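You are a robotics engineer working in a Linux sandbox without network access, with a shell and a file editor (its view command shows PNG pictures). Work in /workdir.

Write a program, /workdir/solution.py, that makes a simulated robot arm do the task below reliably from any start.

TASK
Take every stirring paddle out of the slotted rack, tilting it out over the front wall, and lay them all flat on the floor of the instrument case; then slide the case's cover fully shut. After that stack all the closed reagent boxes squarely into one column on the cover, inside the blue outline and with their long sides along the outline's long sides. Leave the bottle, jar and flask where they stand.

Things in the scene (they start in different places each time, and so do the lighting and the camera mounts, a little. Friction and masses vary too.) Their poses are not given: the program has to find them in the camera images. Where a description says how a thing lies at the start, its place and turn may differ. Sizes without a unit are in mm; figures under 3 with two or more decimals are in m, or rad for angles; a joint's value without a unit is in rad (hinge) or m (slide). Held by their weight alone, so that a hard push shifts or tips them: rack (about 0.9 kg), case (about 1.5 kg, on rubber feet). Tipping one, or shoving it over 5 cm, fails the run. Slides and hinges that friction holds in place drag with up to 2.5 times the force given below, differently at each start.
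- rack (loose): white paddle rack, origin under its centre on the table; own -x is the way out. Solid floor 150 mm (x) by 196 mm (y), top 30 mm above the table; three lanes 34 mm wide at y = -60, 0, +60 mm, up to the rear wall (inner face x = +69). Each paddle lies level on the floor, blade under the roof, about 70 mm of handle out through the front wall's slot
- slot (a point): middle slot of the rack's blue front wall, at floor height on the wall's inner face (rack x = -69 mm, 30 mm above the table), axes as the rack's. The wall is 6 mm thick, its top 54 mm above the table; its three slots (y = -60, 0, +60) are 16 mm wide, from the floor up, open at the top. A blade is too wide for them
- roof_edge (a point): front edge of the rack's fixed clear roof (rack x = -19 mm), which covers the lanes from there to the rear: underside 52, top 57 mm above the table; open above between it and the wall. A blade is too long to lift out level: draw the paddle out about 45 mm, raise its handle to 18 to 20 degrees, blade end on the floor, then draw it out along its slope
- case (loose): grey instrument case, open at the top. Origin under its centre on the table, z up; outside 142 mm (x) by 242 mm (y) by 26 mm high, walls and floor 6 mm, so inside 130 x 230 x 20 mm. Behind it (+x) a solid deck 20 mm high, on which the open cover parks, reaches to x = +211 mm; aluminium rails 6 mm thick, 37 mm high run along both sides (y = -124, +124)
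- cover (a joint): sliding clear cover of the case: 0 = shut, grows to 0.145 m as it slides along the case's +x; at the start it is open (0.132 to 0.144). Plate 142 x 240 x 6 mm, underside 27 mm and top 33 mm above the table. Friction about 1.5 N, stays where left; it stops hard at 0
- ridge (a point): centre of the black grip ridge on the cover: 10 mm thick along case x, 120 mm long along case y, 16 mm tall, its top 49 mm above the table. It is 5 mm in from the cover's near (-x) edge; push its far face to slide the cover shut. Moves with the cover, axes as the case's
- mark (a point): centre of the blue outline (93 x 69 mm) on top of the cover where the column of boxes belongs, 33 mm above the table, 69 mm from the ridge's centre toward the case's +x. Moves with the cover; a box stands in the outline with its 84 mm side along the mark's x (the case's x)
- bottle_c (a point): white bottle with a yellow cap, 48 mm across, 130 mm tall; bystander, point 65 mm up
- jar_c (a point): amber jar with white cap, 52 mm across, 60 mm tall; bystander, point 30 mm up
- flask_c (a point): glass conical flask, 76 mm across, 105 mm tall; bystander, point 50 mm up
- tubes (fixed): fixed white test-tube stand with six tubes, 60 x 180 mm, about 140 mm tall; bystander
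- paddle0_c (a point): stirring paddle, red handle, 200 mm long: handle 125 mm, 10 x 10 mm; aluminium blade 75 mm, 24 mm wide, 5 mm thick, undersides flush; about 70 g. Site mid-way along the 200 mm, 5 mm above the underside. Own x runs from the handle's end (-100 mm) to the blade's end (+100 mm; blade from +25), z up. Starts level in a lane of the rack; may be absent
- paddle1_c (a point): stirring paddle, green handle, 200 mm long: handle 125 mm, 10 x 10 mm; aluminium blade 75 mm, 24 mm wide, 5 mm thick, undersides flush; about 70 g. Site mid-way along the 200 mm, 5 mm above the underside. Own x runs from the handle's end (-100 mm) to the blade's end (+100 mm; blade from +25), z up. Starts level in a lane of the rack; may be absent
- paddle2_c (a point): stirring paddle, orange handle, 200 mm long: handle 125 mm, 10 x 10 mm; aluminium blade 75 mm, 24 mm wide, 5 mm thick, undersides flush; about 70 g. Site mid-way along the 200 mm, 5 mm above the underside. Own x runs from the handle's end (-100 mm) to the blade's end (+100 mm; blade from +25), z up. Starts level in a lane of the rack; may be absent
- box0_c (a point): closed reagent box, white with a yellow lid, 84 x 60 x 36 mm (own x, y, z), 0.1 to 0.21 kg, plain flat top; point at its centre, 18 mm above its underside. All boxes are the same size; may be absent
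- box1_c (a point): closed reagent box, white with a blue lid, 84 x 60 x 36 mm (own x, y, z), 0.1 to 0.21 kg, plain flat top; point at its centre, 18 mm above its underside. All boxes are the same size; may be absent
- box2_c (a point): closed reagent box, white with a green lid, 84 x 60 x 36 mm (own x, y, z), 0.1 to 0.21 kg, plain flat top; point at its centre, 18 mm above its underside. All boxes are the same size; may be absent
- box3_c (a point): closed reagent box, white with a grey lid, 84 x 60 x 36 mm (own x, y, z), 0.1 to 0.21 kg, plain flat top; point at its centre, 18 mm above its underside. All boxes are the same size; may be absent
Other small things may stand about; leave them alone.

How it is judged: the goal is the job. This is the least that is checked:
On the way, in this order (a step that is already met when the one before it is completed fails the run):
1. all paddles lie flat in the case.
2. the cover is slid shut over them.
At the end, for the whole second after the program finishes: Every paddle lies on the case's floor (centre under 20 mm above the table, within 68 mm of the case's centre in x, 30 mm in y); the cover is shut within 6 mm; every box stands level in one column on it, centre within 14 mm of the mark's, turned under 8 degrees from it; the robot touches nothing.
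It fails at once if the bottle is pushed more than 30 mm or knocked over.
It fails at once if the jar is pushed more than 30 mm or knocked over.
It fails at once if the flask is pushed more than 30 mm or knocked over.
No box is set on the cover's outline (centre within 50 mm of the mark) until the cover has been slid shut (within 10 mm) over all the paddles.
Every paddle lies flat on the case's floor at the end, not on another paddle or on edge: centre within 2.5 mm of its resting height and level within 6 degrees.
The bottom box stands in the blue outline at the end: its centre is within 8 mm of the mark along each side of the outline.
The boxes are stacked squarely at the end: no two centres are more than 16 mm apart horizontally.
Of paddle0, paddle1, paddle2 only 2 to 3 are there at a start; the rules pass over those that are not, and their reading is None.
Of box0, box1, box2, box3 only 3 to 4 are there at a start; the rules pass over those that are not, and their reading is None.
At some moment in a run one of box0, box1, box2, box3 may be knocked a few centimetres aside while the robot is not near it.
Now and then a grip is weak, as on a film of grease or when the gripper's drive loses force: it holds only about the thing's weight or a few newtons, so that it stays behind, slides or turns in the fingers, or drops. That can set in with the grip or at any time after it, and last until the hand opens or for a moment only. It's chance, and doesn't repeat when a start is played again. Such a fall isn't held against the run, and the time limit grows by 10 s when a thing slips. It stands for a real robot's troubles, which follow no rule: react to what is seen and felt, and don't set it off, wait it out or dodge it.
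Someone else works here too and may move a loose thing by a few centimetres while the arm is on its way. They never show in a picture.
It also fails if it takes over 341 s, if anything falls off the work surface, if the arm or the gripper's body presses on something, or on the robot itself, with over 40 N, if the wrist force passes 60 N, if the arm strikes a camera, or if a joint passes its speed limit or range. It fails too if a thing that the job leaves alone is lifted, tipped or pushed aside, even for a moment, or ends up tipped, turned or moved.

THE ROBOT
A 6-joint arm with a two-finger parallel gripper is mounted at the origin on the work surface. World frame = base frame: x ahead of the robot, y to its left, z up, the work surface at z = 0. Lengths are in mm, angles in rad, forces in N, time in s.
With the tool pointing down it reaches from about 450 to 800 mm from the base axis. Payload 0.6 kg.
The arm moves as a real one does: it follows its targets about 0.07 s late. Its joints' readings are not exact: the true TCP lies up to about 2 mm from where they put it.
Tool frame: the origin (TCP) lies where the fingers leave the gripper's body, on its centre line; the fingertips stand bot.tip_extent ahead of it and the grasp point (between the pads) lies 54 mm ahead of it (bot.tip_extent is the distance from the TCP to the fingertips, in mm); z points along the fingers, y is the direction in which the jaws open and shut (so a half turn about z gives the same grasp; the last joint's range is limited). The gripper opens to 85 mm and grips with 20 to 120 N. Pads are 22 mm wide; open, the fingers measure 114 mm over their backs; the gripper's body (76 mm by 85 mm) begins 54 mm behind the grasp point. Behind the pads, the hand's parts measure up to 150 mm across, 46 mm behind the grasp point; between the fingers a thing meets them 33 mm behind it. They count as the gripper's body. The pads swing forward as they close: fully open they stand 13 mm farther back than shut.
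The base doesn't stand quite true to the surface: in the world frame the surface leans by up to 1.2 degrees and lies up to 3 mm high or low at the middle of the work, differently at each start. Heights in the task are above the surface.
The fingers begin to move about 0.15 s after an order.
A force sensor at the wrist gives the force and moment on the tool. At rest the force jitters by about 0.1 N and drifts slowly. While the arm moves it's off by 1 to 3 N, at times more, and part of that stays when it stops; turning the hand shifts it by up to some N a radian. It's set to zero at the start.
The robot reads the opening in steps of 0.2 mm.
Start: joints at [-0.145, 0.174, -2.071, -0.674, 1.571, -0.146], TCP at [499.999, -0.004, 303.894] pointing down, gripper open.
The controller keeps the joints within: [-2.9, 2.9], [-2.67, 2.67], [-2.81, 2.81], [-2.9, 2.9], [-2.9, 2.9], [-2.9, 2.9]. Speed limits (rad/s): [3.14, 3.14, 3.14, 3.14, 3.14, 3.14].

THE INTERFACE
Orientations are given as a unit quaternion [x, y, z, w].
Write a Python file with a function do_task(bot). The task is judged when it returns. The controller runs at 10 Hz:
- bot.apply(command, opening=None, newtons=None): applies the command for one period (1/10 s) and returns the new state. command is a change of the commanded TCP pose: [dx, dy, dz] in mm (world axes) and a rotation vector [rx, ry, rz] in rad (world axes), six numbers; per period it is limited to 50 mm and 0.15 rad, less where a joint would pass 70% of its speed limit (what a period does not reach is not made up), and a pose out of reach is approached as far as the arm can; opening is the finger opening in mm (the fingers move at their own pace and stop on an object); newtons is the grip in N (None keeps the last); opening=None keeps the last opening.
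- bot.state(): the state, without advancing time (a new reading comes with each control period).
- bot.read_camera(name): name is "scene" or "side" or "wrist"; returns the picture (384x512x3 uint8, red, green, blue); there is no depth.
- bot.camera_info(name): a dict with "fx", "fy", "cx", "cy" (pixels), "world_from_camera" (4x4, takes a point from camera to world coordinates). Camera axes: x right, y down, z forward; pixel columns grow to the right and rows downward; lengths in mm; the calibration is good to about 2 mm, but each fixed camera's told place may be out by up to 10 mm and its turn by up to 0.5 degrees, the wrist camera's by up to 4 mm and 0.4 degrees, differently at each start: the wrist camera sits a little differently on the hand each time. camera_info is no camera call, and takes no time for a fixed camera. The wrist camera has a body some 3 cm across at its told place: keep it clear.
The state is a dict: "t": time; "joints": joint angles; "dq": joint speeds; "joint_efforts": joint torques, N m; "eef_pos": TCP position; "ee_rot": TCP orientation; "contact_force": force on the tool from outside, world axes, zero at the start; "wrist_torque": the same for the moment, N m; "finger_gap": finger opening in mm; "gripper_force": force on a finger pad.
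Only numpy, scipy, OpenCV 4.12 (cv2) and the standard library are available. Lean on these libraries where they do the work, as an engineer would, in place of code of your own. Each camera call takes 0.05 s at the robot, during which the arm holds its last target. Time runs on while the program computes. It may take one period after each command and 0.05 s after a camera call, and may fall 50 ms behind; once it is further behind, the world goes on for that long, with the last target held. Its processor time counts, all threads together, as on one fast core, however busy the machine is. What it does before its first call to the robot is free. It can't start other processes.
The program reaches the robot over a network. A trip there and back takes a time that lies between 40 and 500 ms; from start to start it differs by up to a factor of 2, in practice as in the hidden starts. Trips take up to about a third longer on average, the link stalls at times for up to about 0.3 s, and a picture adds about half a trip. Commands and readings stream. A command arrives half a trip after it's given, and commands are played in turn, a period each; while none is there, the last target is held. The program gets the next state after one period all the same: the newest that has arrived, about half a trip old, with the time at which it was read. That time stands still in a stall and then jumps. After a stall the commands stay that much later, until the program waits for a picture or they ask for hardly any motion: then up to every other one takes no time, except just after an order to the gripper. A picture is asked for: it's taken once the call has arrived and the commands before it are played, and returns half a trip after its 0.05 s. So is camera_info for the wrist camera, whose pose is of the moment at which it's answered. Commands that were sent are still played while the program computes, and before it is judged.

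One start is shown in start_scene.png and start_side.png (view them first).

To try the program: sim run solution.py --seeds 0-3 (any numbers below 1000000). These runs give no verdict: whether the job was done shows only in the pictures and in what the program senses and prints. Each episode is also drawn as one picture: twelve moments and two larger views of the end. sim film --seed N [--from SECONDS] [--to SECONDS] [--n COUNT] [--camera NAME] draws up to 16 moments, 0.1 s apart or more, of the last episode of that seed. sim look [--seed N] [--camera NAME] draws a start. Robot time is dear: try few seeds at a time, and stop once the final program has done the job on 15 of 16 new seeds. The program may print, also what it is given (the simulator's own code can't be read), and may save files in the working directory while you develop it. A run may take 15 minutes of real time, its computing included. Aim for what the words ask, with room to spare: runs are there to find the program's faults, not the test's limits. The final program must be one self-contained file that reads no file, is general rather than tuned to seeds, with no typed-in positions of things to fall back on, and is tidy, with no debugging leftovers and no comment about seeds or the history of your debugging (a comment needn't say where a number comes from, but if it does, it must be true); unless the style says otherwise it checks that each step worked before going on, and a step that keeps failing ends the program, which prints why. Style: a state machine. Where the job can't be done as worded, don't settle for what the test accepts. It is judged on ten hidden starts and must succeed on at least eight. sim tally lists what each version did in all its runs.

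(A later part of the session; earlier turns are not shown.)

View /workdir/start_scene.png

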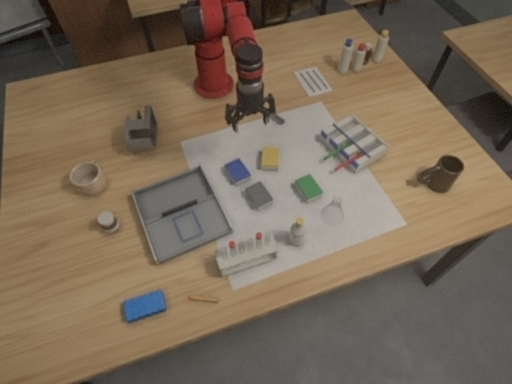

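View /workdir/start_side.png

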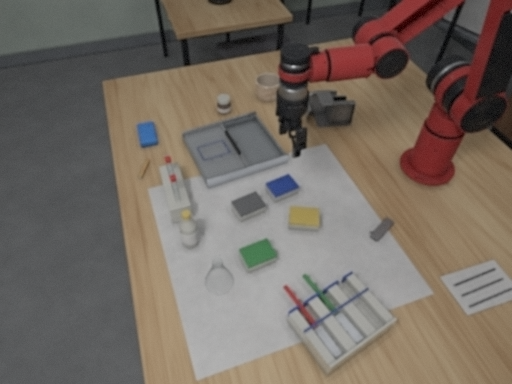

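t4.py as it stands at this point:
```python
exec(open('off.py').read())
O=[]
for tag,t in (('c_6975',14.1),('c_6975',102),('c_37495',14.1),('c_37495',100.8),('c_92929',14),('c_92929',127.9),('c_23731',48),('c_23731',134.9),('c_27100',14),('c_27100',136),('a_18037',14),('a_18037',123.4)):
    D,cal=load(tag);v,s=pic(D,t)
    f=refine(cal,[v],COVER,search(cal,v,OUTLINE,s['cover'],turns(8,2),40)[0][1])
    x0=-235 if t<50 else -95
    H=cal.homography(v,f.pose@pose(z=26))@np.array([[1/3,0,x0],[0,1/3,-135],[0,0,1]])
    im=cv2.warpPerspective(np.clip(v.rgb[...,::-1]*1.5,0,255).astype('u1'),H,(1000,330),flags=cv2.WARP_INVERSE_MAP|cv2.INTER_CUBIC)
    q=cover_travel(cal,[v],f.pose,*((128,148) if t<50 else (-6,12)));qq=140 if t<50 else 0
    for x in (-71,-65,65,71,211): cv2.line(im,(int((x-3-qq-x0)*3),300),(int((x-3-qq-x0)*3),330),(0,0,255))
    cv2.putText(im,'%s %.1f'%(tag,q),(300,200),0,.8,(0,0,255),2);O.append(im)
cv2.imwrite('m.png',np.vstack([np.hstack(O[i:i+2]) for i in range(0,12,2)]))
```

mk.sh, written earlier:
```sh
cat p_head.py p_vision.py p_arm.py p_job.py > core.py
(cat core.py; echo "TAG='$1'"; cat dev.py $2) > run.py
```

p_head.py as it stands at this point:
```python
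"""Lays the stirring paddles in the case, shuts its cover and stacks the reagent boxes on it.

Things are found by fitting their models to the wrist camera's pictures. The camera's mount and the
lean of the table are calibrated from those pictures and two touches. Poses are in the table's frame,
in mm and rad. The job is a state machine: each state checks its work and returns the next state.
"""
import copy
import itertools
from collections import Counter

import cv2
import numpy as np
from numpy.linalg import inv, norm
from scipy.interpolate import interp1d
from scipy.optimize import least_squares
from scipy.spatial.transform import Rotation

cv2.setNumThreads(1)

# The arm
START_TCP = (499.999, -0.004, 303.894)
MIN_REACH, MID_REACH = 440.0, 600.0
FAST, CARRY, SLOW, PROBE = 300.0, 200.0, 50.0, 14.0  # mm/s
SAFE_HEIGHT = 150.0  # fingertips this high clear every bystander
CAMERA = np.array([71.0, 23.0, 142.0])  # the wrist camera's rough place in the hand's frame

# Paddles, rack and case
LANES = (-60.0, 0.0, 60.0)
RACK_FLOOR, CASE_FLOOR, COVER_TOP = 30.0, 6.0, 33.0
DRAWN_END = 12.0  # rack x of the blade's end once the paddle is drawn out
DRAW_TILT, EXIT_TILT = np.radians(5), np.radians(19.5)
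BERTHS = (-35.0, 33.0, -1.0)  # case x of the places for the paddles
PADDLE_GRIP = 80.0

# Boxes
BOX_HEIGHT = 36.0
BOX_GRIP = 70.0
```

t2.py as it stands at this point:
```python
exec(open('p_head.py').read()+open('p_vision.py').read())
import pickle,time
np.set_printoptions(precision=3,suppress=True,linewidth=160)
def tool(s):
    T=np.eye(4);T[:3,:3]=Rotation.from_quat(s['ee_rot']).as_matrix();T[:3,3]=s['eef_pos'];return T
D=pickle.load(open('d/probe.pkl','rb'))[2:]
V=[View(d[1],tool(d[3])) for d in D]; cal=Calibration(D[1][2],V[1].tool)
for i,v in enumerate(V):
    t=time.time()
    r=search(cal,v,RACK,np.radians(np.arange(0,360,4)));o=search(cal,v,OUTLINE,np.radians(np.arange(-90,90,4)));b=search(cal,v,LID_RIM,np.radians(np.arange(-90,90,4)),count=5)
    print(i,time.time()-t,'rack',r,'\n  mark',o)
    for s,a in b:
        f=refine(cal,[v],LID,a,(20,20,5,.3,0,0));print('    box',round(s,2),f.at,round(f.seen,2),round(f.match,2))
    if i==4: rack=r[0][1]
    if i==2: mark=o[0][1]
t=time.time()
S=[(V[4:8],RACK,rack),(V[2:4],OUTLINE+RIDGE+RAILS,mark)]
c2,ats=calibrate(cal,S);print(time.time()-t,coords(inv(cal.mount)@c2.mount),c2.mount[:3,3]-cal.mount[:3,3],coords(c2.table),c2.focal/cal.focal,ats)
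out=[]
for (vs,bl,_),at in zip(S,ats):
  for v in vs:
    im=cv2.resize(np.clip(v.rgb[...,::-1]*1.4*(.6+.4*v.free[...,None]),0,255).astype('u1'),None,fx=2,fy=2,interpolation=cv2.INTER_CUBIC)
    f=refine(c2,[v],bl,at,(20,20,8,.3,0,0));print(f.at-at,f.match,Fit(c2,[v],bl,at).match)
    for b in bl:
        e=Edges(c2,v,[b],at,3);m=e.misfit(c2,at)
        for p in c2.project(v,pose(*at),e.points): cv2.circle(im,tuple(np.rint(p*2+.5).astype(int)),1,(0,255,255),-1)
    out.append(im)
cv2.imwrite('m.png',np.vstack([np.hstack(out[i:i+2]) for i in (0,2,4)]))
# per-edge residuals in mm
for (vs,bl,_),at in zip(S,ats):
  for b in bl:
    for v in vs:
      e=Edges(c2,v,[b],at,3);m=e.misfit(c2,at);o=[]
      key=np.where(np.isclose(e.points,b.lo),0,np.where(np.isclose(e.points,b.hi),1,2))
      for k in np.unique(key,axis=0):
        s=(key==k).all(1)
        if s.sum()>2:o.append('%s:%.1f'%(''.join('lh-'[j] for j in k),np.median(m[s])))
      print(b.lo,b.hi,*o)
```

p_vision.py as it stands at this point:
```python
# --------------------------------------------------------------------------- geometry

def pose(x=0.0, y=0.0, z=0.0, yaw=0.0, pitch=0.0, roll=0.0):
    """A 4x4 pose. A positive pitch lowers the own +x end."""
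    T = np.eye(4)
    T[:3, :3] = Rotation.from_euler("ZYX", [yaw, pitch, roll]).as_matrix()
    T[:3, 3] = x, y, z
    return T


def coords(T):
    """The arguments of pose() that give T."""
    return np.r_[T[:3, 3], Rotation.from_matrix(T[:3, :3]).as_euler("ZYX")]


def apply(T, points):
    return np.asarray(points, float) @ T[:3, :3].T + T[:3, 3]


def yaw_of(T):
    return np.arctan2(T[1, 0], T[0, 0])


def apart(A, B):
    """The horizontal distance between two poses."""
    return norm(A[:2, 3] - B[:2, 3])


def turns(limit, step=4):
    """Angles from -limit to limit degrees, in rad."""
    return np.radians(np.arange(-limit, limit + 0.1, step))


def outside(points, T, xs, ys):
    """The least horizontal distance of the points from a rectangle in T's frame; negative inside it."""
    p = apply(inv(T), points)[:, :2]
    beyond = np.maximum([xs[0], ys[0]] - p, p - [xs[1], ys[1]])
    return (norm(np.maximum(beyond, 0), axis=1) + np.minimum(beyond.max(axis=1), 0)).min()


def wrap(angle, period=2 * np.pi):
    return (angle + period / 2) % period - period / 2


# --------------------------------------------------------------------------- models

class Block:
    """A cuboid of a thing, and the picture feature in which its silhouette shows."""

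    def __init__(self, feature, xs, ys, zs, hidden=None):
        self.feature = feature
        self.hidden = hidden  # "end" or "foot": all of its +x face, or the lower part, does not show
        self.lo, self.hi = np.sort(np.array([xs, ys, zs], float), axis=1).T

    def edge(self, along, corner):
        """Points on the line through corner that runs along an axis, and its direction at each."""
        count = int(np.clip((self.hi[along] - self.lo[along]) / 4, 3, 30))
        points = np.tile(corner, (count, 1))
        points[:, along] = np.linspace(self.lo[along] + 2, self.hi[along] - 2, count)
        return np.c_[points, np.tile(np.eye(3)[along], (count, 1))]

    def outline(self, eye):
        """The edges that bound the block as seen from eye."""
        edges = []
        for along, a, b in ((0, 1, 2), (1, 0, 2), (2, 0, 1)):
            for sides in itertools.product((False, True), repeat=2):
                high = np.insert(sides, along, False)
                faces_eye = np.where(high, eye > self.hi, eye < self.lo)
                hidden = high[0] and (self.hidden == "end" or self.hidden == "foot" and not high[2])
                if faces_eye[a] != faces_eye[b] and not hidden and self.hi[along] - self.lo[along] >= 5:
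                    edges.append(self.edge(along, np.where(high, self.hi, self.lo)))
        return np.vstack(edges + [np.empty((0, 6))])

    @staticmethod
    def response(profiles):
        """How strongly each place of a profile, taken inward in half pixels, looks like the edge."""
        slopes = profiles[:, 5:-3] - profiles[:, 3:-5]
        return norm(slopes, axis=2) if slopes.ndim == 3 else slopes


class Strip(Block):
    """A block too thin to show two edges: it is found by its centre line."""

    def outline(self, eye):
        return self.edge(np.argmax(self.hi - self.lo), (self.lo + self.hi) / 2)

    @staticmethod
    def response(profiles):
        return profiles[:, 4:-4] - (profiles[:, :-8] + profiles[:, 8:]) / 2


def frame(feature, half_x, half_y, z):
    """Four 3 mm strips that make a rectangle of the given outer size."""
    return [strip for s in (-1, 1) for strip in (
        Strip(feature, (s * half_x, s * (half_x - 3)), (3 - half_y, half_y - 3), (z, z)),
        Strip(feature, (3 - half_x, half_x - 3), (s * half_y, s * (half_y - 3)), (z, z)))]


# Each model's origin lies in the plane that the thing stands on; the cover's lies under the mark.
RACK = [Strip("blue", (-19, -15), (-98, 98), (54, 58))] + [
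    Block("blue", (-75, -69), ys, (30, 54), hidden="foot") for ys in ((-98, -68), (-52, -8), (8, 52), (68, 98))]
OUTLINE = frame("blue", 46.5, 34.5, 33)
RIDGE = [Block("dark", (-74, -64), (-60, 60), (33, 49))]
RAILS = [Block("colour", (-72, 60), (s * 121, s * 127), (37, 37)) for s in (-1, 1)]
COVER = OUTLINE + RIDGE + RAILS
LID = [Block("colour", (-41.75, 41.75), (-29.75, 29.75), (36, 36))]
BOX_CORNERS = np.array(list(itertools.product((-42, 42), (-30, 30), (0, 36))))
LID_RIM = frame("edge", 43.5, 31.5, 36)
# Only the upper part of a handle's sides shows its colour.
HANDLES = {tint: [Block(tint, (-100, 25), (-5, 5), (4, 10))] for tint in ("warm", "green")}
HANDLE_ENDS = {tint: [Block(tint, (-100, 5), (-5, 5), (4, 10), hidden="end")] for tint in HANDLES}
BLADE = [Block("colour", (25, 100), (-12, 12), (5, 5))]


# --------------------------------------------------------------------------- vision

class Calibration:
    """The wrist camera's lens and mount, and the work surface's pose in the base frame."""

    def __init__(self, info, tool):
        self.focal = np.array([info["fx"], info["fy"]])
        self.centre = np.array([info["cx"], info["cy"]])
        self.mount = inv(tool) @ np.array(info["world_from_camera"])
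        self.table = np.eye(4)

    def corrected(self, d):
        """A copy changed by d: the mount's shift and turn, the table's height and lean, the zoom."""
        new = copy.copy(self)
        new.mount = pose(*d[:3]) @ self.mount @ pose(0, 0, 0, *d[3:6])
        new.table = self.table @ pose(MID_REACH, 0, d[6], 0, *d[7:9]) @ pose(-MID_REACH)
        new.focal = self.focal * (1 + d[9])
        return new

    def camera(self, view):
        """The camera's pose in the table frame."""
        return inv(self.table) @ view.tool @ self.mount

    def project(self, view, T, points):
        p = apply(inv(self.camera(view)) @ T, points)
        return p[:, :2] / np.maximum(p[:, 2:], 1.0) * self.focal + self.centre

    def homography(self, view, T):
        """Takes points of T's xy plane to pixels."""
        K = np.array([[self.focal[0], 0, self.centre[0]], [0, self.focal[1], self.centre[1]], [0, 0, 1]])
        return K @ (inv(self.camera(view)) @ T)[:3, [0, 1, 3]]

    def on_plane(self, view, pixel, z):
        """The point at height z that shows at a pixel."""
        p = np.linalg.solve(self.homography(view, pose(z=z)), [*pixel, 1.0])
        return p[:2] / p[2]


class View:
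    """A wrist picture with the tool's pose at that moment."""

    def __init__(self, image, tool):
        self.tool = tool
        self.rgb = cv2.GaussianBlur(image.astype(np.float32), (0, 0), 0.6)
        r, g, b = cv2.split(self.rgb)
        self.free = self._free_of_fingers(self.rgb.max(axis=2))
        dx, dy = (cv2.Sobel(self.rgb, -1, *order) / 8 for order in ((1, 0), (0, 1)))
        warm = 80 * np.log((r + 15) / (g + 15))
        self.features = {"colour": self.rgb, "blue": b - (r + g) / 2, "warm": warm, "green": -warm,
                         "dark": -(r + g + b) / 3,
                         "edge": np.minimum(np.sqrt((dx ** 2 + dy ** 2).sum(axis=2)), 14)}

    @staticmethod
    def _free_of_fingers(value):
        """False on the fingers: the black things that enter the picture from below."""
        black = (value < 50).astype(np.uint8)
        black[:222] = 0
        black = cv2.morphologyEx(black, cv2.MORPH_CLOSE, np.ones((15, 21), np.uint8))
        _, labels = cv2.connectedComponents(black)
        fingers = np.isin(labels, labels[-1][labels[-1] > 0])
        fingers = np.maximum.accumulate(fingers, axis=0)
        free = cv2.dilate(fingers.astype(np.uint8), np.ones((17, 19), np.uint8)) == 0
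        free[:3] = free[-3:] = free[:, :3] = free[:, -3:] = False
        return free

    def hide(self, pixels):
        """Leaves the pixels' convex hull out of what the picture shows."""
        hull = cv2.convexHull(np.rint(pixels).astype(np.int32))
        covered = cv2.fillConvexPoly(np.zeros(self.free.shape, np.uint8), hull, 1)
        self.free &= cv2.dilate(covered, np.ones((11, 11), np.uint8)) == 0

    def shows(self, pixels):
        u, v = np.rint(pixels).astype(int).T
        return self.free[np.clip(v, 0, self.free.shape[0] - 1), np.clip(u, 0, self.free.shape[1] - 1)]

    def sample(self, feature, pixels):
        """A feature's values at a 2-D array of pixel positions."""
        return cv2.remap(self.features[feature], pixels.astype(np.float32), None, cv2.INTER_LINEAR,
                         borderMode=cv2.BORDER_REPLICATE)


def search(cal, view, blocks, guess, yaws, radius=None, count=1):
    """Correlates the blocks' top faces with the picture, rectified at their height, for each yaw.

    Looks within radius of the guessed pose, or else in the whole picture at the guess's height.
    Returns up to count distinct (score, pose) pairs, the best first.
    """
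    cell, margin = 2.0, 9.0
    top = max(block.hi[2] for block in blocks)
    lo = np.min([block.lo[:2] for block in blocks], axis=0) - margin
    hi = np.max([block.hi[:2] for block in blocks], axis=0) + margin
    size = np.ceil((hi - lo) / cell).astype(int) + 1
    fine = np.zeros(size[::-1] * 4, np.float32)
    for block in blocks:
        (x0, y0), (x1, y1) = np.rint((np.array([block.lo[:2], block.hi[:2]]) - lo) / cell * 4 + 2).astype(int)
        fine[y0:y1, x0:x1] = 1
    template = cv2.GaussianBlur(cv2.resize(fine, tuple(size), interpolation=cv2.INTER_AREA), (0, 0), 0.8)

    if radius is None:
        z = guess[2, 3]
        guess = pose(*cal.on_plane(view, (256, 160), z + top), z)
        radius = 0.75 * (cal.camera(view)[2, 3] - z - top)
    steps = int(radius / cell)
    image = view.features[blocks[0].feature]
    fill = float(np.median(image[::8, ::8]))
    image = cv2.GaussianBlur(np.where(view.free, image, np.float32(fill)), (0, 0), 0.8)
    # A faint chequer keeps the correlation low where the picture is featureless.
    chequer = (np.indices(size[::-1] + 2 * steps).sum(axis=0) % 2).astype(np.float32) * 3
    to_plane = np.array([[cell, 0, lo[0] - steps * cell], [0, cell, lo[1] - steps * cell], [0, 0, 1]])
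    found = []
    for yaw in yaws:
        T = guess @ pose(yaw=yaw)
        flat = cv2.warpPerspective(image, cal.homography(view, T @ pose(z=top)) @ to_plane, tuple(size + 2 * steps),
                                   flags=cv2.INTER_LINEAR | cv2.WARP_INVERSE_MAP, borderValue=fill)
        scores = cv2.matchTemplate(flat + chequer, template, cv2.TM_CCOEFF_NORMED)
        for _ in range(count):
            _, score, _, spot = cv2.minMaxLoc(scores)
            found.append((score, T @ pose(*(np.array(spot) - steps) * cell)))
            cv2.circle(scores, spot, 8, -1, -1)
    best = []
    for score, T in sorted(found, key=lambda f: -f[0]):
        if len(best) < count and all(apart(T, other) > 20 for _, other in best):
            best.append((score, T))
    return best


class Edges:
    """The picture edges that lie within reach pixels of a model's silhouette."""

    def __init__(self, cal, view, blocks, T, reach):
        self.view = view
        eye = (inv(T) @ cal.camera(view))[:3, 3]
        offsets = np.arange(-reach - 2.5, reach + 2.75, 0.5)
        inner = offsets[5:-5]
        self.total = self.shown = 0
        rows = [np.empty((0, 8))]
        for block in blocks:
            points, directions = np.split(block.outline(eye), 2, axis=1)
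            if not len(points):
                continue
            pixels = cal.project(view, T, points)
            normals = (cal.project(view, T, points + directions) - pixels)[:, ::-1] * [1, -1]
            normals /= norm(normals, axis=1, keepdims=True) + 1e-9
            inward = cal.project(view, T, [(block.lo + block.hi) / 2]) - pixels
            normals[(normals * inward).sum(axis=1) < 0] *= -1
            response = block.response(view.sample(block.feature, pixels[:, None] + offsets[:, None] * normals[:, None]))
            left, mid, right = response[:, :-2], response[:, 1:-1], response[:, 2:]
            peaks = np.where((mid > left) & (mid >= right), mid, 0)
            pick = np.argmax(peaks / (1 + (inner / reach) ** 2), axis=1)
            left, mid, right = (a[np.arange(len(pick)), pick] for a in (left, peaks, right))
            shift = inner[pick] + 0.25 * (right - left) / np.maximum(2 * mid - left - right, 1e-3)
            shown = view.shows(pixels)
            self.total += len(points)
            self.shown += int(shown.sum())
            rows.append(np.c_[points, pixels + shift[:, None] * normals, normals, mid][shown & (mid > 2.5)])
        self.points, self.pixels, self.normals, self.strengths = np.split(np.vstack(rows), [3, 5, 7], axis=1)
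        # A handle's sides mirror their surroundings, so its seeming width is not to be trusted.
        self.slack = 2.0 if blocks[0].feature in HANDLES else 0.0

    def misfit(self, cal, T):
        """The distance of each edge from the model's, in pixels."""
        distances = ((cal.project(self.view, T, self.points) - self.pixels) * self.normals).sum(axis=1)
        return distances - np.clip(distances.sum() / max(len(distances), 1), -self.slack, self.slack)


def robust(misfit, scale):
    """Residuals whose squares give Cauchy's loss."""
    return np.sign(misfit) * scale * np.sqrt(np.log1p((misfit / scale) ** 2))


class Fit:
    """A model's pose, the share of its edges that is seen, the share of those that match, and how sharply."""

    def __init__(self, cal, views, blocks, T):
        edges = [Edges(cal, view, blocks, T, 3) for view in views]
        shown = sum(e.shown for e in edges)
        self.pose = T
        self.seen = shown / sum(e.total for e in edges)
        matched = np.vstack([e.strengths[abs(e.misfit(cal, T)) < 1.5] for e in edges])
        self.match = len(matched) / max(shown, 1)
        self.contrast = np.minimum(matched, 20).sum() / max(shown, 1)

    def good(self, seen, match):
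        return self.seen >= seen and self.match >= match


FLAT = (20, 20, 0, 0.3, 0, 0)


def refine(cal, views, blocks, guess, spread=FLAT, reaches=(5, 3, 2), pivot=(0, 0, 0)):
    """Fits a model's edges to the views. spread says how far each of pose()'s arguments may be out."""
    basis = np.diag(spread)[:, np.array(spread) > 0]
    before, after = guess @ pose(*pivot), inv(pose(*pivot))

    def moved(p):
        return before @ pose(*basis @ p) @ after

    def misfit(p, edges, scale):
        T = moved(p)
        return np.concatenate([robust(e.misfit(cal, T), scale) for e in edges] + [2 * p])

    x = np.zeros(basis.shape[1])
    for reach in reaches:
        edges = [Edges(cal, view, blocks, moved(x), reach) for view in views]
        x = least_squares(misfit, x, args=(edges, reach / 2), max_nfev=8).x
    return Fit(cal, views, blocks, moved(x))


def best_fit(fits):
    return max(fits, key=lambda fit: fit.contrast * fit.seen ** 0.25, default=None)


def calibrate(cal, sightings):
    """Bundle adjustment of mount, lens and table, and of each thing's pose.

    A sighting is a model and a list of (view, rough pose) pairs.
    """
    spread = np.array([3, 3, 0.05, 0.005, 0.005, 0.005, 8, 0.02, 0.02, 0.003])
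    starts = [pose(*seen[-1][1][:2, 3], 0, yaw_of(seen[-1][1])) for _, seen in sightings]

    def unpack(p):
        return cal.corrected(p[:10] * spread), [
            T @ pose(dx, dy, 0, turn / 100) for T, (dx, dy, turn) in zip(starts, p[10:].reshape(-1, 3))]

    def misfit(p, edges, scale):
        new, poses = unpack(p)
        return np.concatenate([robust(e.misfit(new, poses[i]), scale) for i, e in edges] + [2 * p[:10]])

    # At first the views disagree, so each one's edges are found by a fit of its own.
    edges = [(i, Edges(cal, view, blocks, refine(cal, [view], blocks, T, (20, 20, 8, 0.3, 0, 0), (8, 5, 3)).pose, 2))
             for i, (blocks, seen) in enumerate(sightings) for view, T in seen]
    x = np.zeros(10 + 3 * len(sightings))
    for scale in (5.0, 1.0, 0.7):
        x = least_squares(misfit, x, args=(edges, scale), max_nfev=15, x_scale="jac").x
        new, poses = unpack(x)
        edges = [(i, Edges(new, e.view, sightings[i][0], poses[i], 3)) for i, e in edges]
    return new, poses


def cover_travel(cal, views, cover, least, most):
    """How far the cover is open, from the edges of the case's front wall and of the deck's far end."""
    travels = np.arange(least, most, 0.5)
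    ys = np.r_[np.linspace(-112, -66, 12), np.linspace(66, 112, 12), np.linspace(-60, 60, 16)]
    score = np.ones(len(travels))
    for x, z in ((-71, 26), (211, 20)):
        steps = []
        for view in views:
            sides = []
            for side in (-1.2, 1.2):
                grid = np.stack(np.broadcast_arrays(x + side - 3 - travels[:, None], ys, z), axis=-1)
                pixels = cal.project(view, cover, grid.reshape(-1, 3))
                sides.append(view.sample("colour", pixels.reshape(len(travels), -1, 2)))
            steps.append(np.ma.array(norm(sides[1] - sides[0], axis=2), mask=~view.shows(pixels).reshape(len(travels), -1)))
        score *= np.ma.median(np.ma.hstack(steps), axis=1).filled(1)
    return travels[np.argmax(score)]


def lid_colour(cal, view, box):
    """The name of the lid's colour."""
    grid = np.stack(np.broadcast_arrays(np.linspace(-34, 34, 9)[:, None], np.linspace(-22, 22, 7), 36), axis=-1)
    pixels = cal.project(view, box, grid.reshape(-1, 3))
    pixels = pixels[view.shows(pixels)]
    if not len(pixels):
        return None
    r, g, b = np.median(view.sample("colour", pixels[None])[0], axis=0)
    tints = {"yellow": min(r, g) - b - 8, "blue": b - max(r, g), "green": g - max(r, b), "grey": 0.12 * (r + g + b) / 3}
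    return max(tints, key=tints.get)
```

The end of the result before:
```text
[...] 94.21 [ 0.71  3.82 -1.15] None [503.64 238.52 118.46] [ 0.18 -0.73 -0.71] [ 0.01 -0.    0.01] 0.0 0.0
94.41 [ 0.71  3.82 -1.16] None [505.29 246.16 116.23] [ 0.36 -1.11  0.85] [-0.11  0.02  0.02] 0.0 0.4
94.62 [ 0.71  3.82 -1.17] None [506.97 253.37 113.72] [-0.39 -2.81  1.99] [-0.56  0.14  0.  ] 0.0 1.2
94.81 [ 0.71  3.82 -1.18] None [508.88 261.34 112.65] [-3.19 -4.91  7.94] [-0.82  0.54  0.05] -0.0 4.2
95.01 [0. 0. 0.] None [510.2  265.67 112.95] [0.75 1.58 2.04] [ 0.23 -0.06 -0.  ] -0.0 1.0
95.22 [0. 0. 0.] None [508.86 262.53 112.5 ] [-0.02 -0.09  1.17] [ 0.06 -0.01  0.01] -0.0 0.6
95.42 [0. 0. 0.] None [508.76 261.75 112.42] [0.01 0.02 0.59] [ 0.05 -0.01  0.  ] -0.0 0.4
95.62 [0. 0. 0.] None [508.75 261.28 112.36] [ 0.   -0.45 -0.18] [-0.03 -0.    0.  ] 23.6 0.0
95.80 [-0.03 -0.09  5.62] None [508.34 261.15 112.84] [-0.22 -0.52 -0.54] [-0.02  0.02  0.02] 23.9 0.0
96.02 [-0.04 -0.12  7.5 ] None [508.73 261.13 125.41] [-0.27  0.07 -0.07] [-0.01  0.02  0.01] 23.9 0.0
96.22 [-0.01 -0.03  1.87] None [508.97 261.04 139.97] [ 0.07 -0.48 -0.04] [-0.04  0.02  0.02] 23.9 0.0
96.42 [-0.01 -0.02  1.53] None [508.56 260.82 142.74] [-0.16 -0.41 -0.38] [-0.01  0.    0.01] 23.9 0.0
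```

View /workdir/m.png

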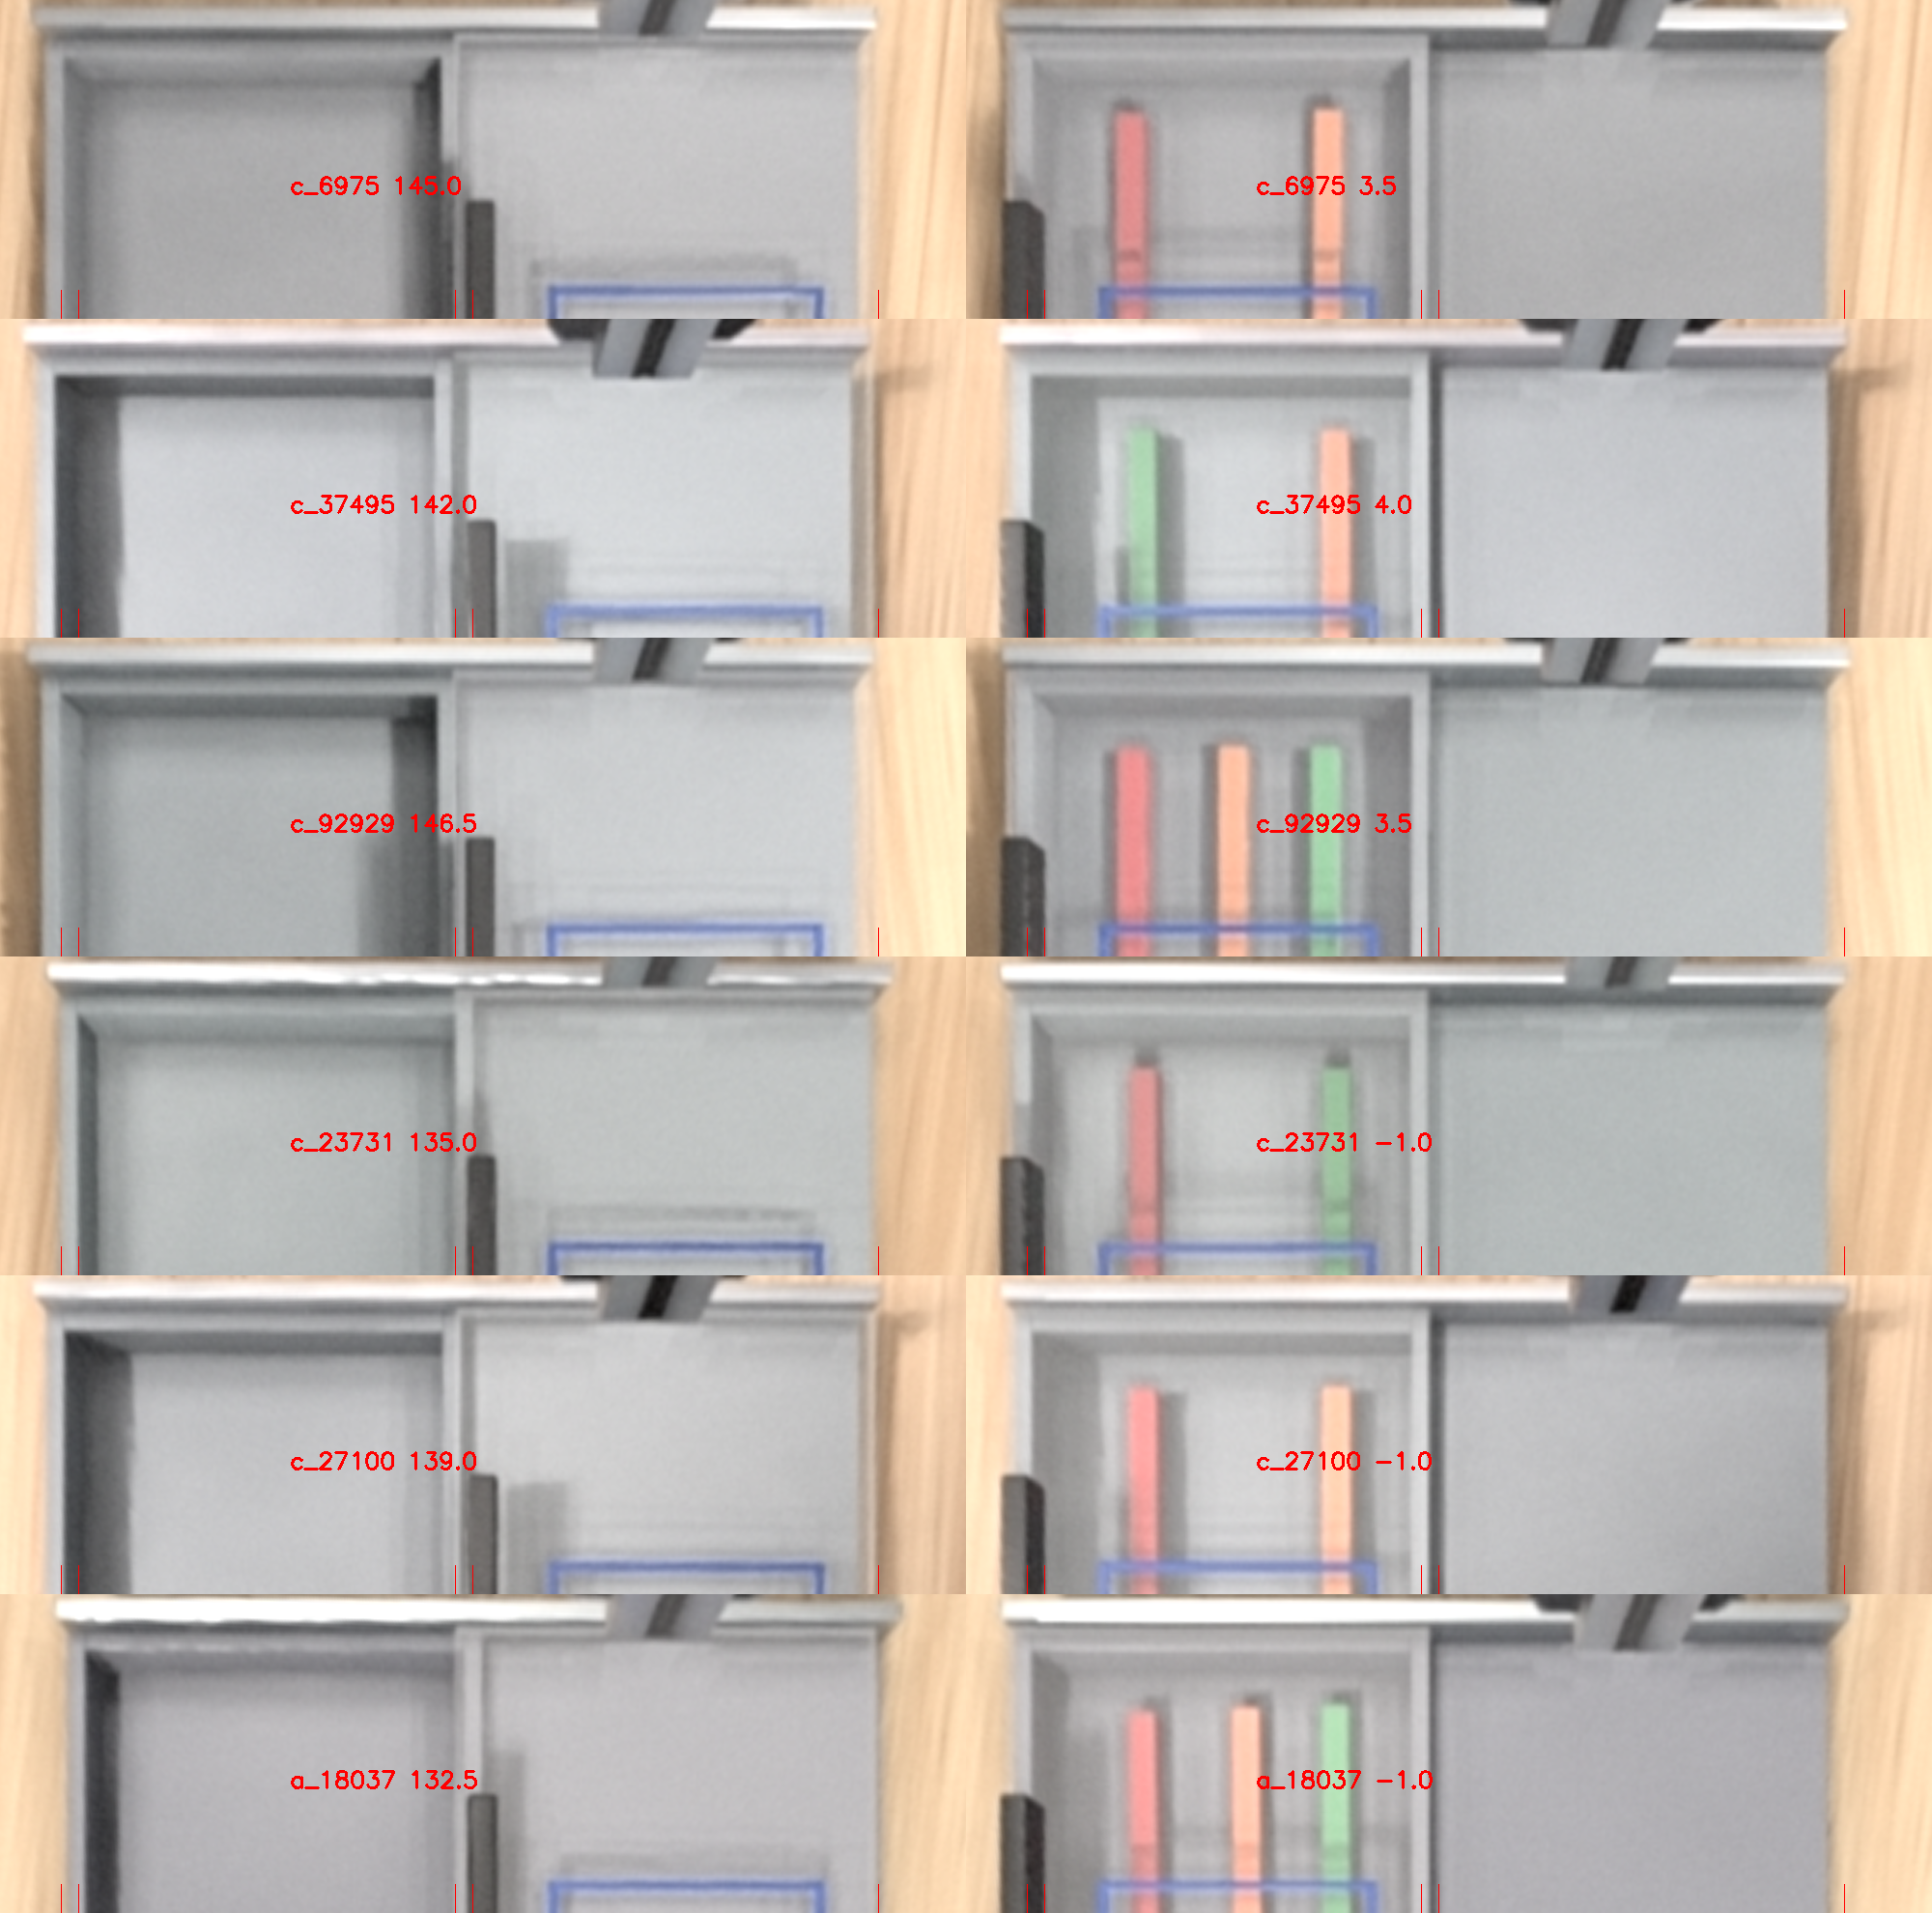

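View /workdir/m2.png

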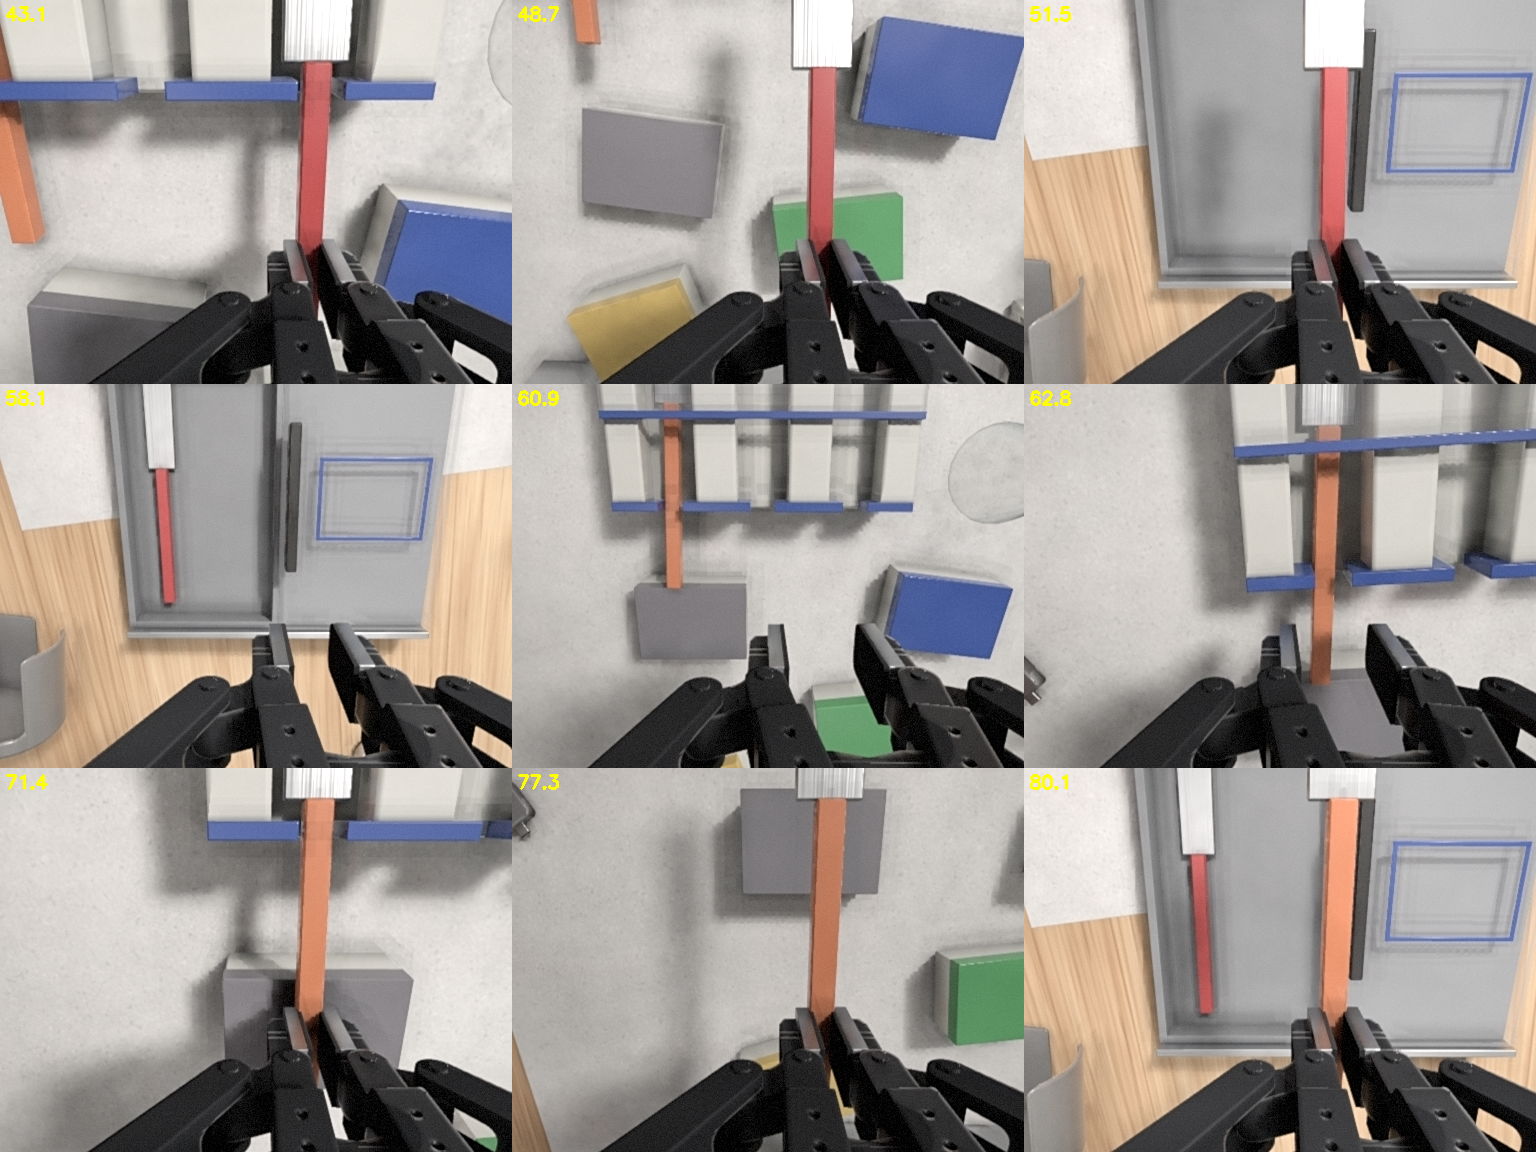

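```bash
cd /workdir; python3 - <<'E'
s=open('p_head.py').read()
s=s.replace("PADDLE_GRIP = 80.0\n","MARK_X = 8.0  # case x of the mark when the cover is shut\nPADDLE_GRIP = 80.0\nRACK_LIMIT = 3.5  # N; the rack slides under little more\n")
s=s.replace("CAMERA =","FEEBLE = 15.0  # N; a pad force below this will not hold\nCAMERA =")
open('p_head.py','w').write(s)

s=open('p_vision.py').read()
s=s.replace('''        self.hidden = hidden  # "end" or "foot": all of its +x face, or the lower part, does not show''','''        self.hidden = hidden  # what does not show: both x "ends", the +x "end", or only that end's "foot"''')
s=s.replace('''hidden = high[0] and (self.hidden == "end" or self.hidden == "foot" and not high[2])''','''hidden = {"ends": along > 0, "end": high[0], "foot": high[0] and not high[2]}.get(self.hidden)''')
s=s.replace("(-72, 60), (s * 121","(-75, 55), (s * 121")
a=s.index("def cover_travel(");b=s.index("def lid_colour(")
s=s[:a]+'''def cover_travel(cal, views, cover, least, most):
    """How far the cover is open, from the edges of the case's end walls and of the deck's far end."""
    travels = np.arange(least, most, 0.5)
    ys = np.r_[np.linspace(-112, -70, 16), np.linspace(70, 112, 16)]
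    score = np.zeros(len(travels))
    for x, z, weight in ((-71, 26, 2), (-65, 26, 1), (65, 26, 1), (71, 26, 1), (211, 20, 2)):
        steps = []
        for view in views:
            sides = []
            for side in (-1.2, 1.2):
                grid = np.stack(np.broadcast_arrays(x + side - MARK_X - travels[:, None], ys, z), axis=-1)
                pixels = cal.project(view, cover, grid.reshape(-1, 3))
                sides.append(view.sample("colour", pixels.reshape(len(travels), -1, 2)))
            unseen = ~view.shows(pixels).reshape(len(travels), -1)
            steps.append(np.ma.array(norm(sides[1] - sides[0], axis=2), mask=unseen))
        score += weight * np.log(3 + np.ma.median(np.ma.hstack(steps), axis=1).filled(0))
    return travels[np.argmax(score)]


def paddle_in_hand(cal, view, tint, expected, grip):
    """The pose of a paddle that may have turned about its point grip, or slid; None if it does not show.

    The turn shows as parallax in the handle's sides, and the slide in where the handle's colour ends.
    """
    toward = 1 if (inv(expected) @ cal.camera(view))[1, 3] > 0 else -1  # the way along it that the camera sees
    length = 25 - grip[0] if toward > 0 else 100 + grip[0]
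    stretch = [Block(tint, grip[0] + toward * np.array([14, max(length - 8, 30)]), (-5, 5), (4, 10), hidden="ends")]
    fits = []
    for pitch in (0, 0.2, 0.45, 0.7, 1.0, 1.3, -0.25, -0.6, -1.0):
        guess = expected @ pose(*grip, pitch=pitch) @ pose(*-grip)
        fits.append(refine(cal, [view], stretch, guess, (0, 0.7, 0.7, 0.002, 0.2, 0), (10, 5, 3), grip))
        if fits[0].good(0.2, 0.8):
            break
    fit = best_fit(fit for fit in fits if fit.good(0.15, 0.6))
    if fit is None:
        return None
    reach = np.arange(length - 30, length + 50, 0.5)
    pixels = cal.project(view, fit.pose, np.c_[grip[0] + toward * reach, 0 * reach, 0 * reach + 10])
    shown = view.shows(pixels)
    if shown.sum() < 30:
        return fit.pose
    colour = view.sample(tint, pixels[shown][None])[0]
    drops = np.convolve(colour, np.repeat([-1, 1], 8) / 8, "valid")
    if drops.max() > 0.35 * np.median(colour[:15]):
        return fit.pose @ pose(toward * (reach[shown][np.argmax(drops) + 8] - length))
    return fit.pose @ pose(toward * max(reach[shown][-1] - length, 0))


'''+s[b:]
open('p_vision.py','w').write(s)
E
sh mk.sh d; cat > t4.py <<'E'
exec(open('off.py').read())
for tag,ts,tr in (('c_6975',(14.1,102),139),('c_37495',(14.1,100.8),142),('c_92929',(14,127.9),141),('c_23731',(48,134.9),135),('c_27100',(14,136),139),('a_18037',(14,123.4),134),('b_9789',(14,138.3),138),('b_30854',(14,98.6),137)):
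  o=[]
  D,cal=load(tag)
  for t in (ts[0]-4,)+ts:
    v,s=pic(D,t)
    f=refine(cal,[v],COVER,search(cal,v,OUTLINE,s['cover'],turns(8,2),40)[0][1])
    o.append(cover_travel(cal,[v],f.pose,*((128,148) if t<50 else (-6,16))))
  print(tag,tr,np.array(o))
  o=[]
  for p in D['pics']:
    s=p[2];P=[q for q in s['paddles'] if q[3]]
    if P and 4<p[1]['finger_gap']<11:
        v=View(p[0],tool(p[1]));hand=inv(cal.table)@v.tool@inv(pose(z=72.6,roll=np.pi));g=apply(inv(s['held']),(0,0,4))
        T=paddle_in_hand(cal,v,P[0][0],hand@s['held'],g)
        o.append('%.0f:'%p[1]['t']+('None' if T is None else '%.1f,%.0f'%tuple(coords(inv(hand@s['held']@pose(*g))@T@pose(*g))[[0,4]]*[1,57])))
  print('   ',*o)
  # force swing while extracting
E
python3 t4.py
```

```text
c_6975 139 [139.5 140.   -1. ]
    43:-0.5,-1 49:-2.0,6 51:-0.5,1 71:0.0,-2 77:0.0,-2 80:-0.5,-3
c_37495 142 [142.5 137.   -1. ]
    42:-0.5,-1 48:-0.5,-0 52:-0.5,-1 69:-0.0,-2 75:0.0,-2 78:0.0,-3
c_92929 141 [141.  141.   -1.5]
    41:-0.5,-1 47:-0.5,-1 50:-0.5,1 69:-0.5,-1 75:-0.5,-2 79:-0.5,-4 98:-1.0,-1 103:-0.5,-0 107:-0.0,-4
c_23731 135 [135. 135.  -1.]
    77:0.5,-2 83:0.5,1 86:0.5,-2 104:0.5,-2 110:0.5,-1 113:0.5,-2
c_27100 139 [133.5 134.   -1. ]
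    41:-0.5,-1 47:-0.5,-0 50:-0.5,-1 85:-2.0,1 90:0.0,2 113:1.0,-2 114:1.0,-3
a_18037 134 [133. 133.  -6.]
    41:0.5,-0 47:0.5,-0 50:0.5,-0 67:-0.5,-1 72:-0.5,0 75:-0.5,-1 93:-0.0,-2 98:-0.0,-1 101:0.5,-0
b_9789 138 [133.  138.5  -0.5]
    41:-0.5,0 47:-0.5,-0 51:-0.0,0 89:1.5,-1 90:1.5,1 107:-1.0,-1 113:-1.0,-0 117:-1.0,-1
b_30854 137 [138.5 138.5  -1. ]
    41:0.5,-1 46:0.5,-1 49:0.5,0 68:-1.0,-2 74:-1.0,-0 77:-1.0,-1
```

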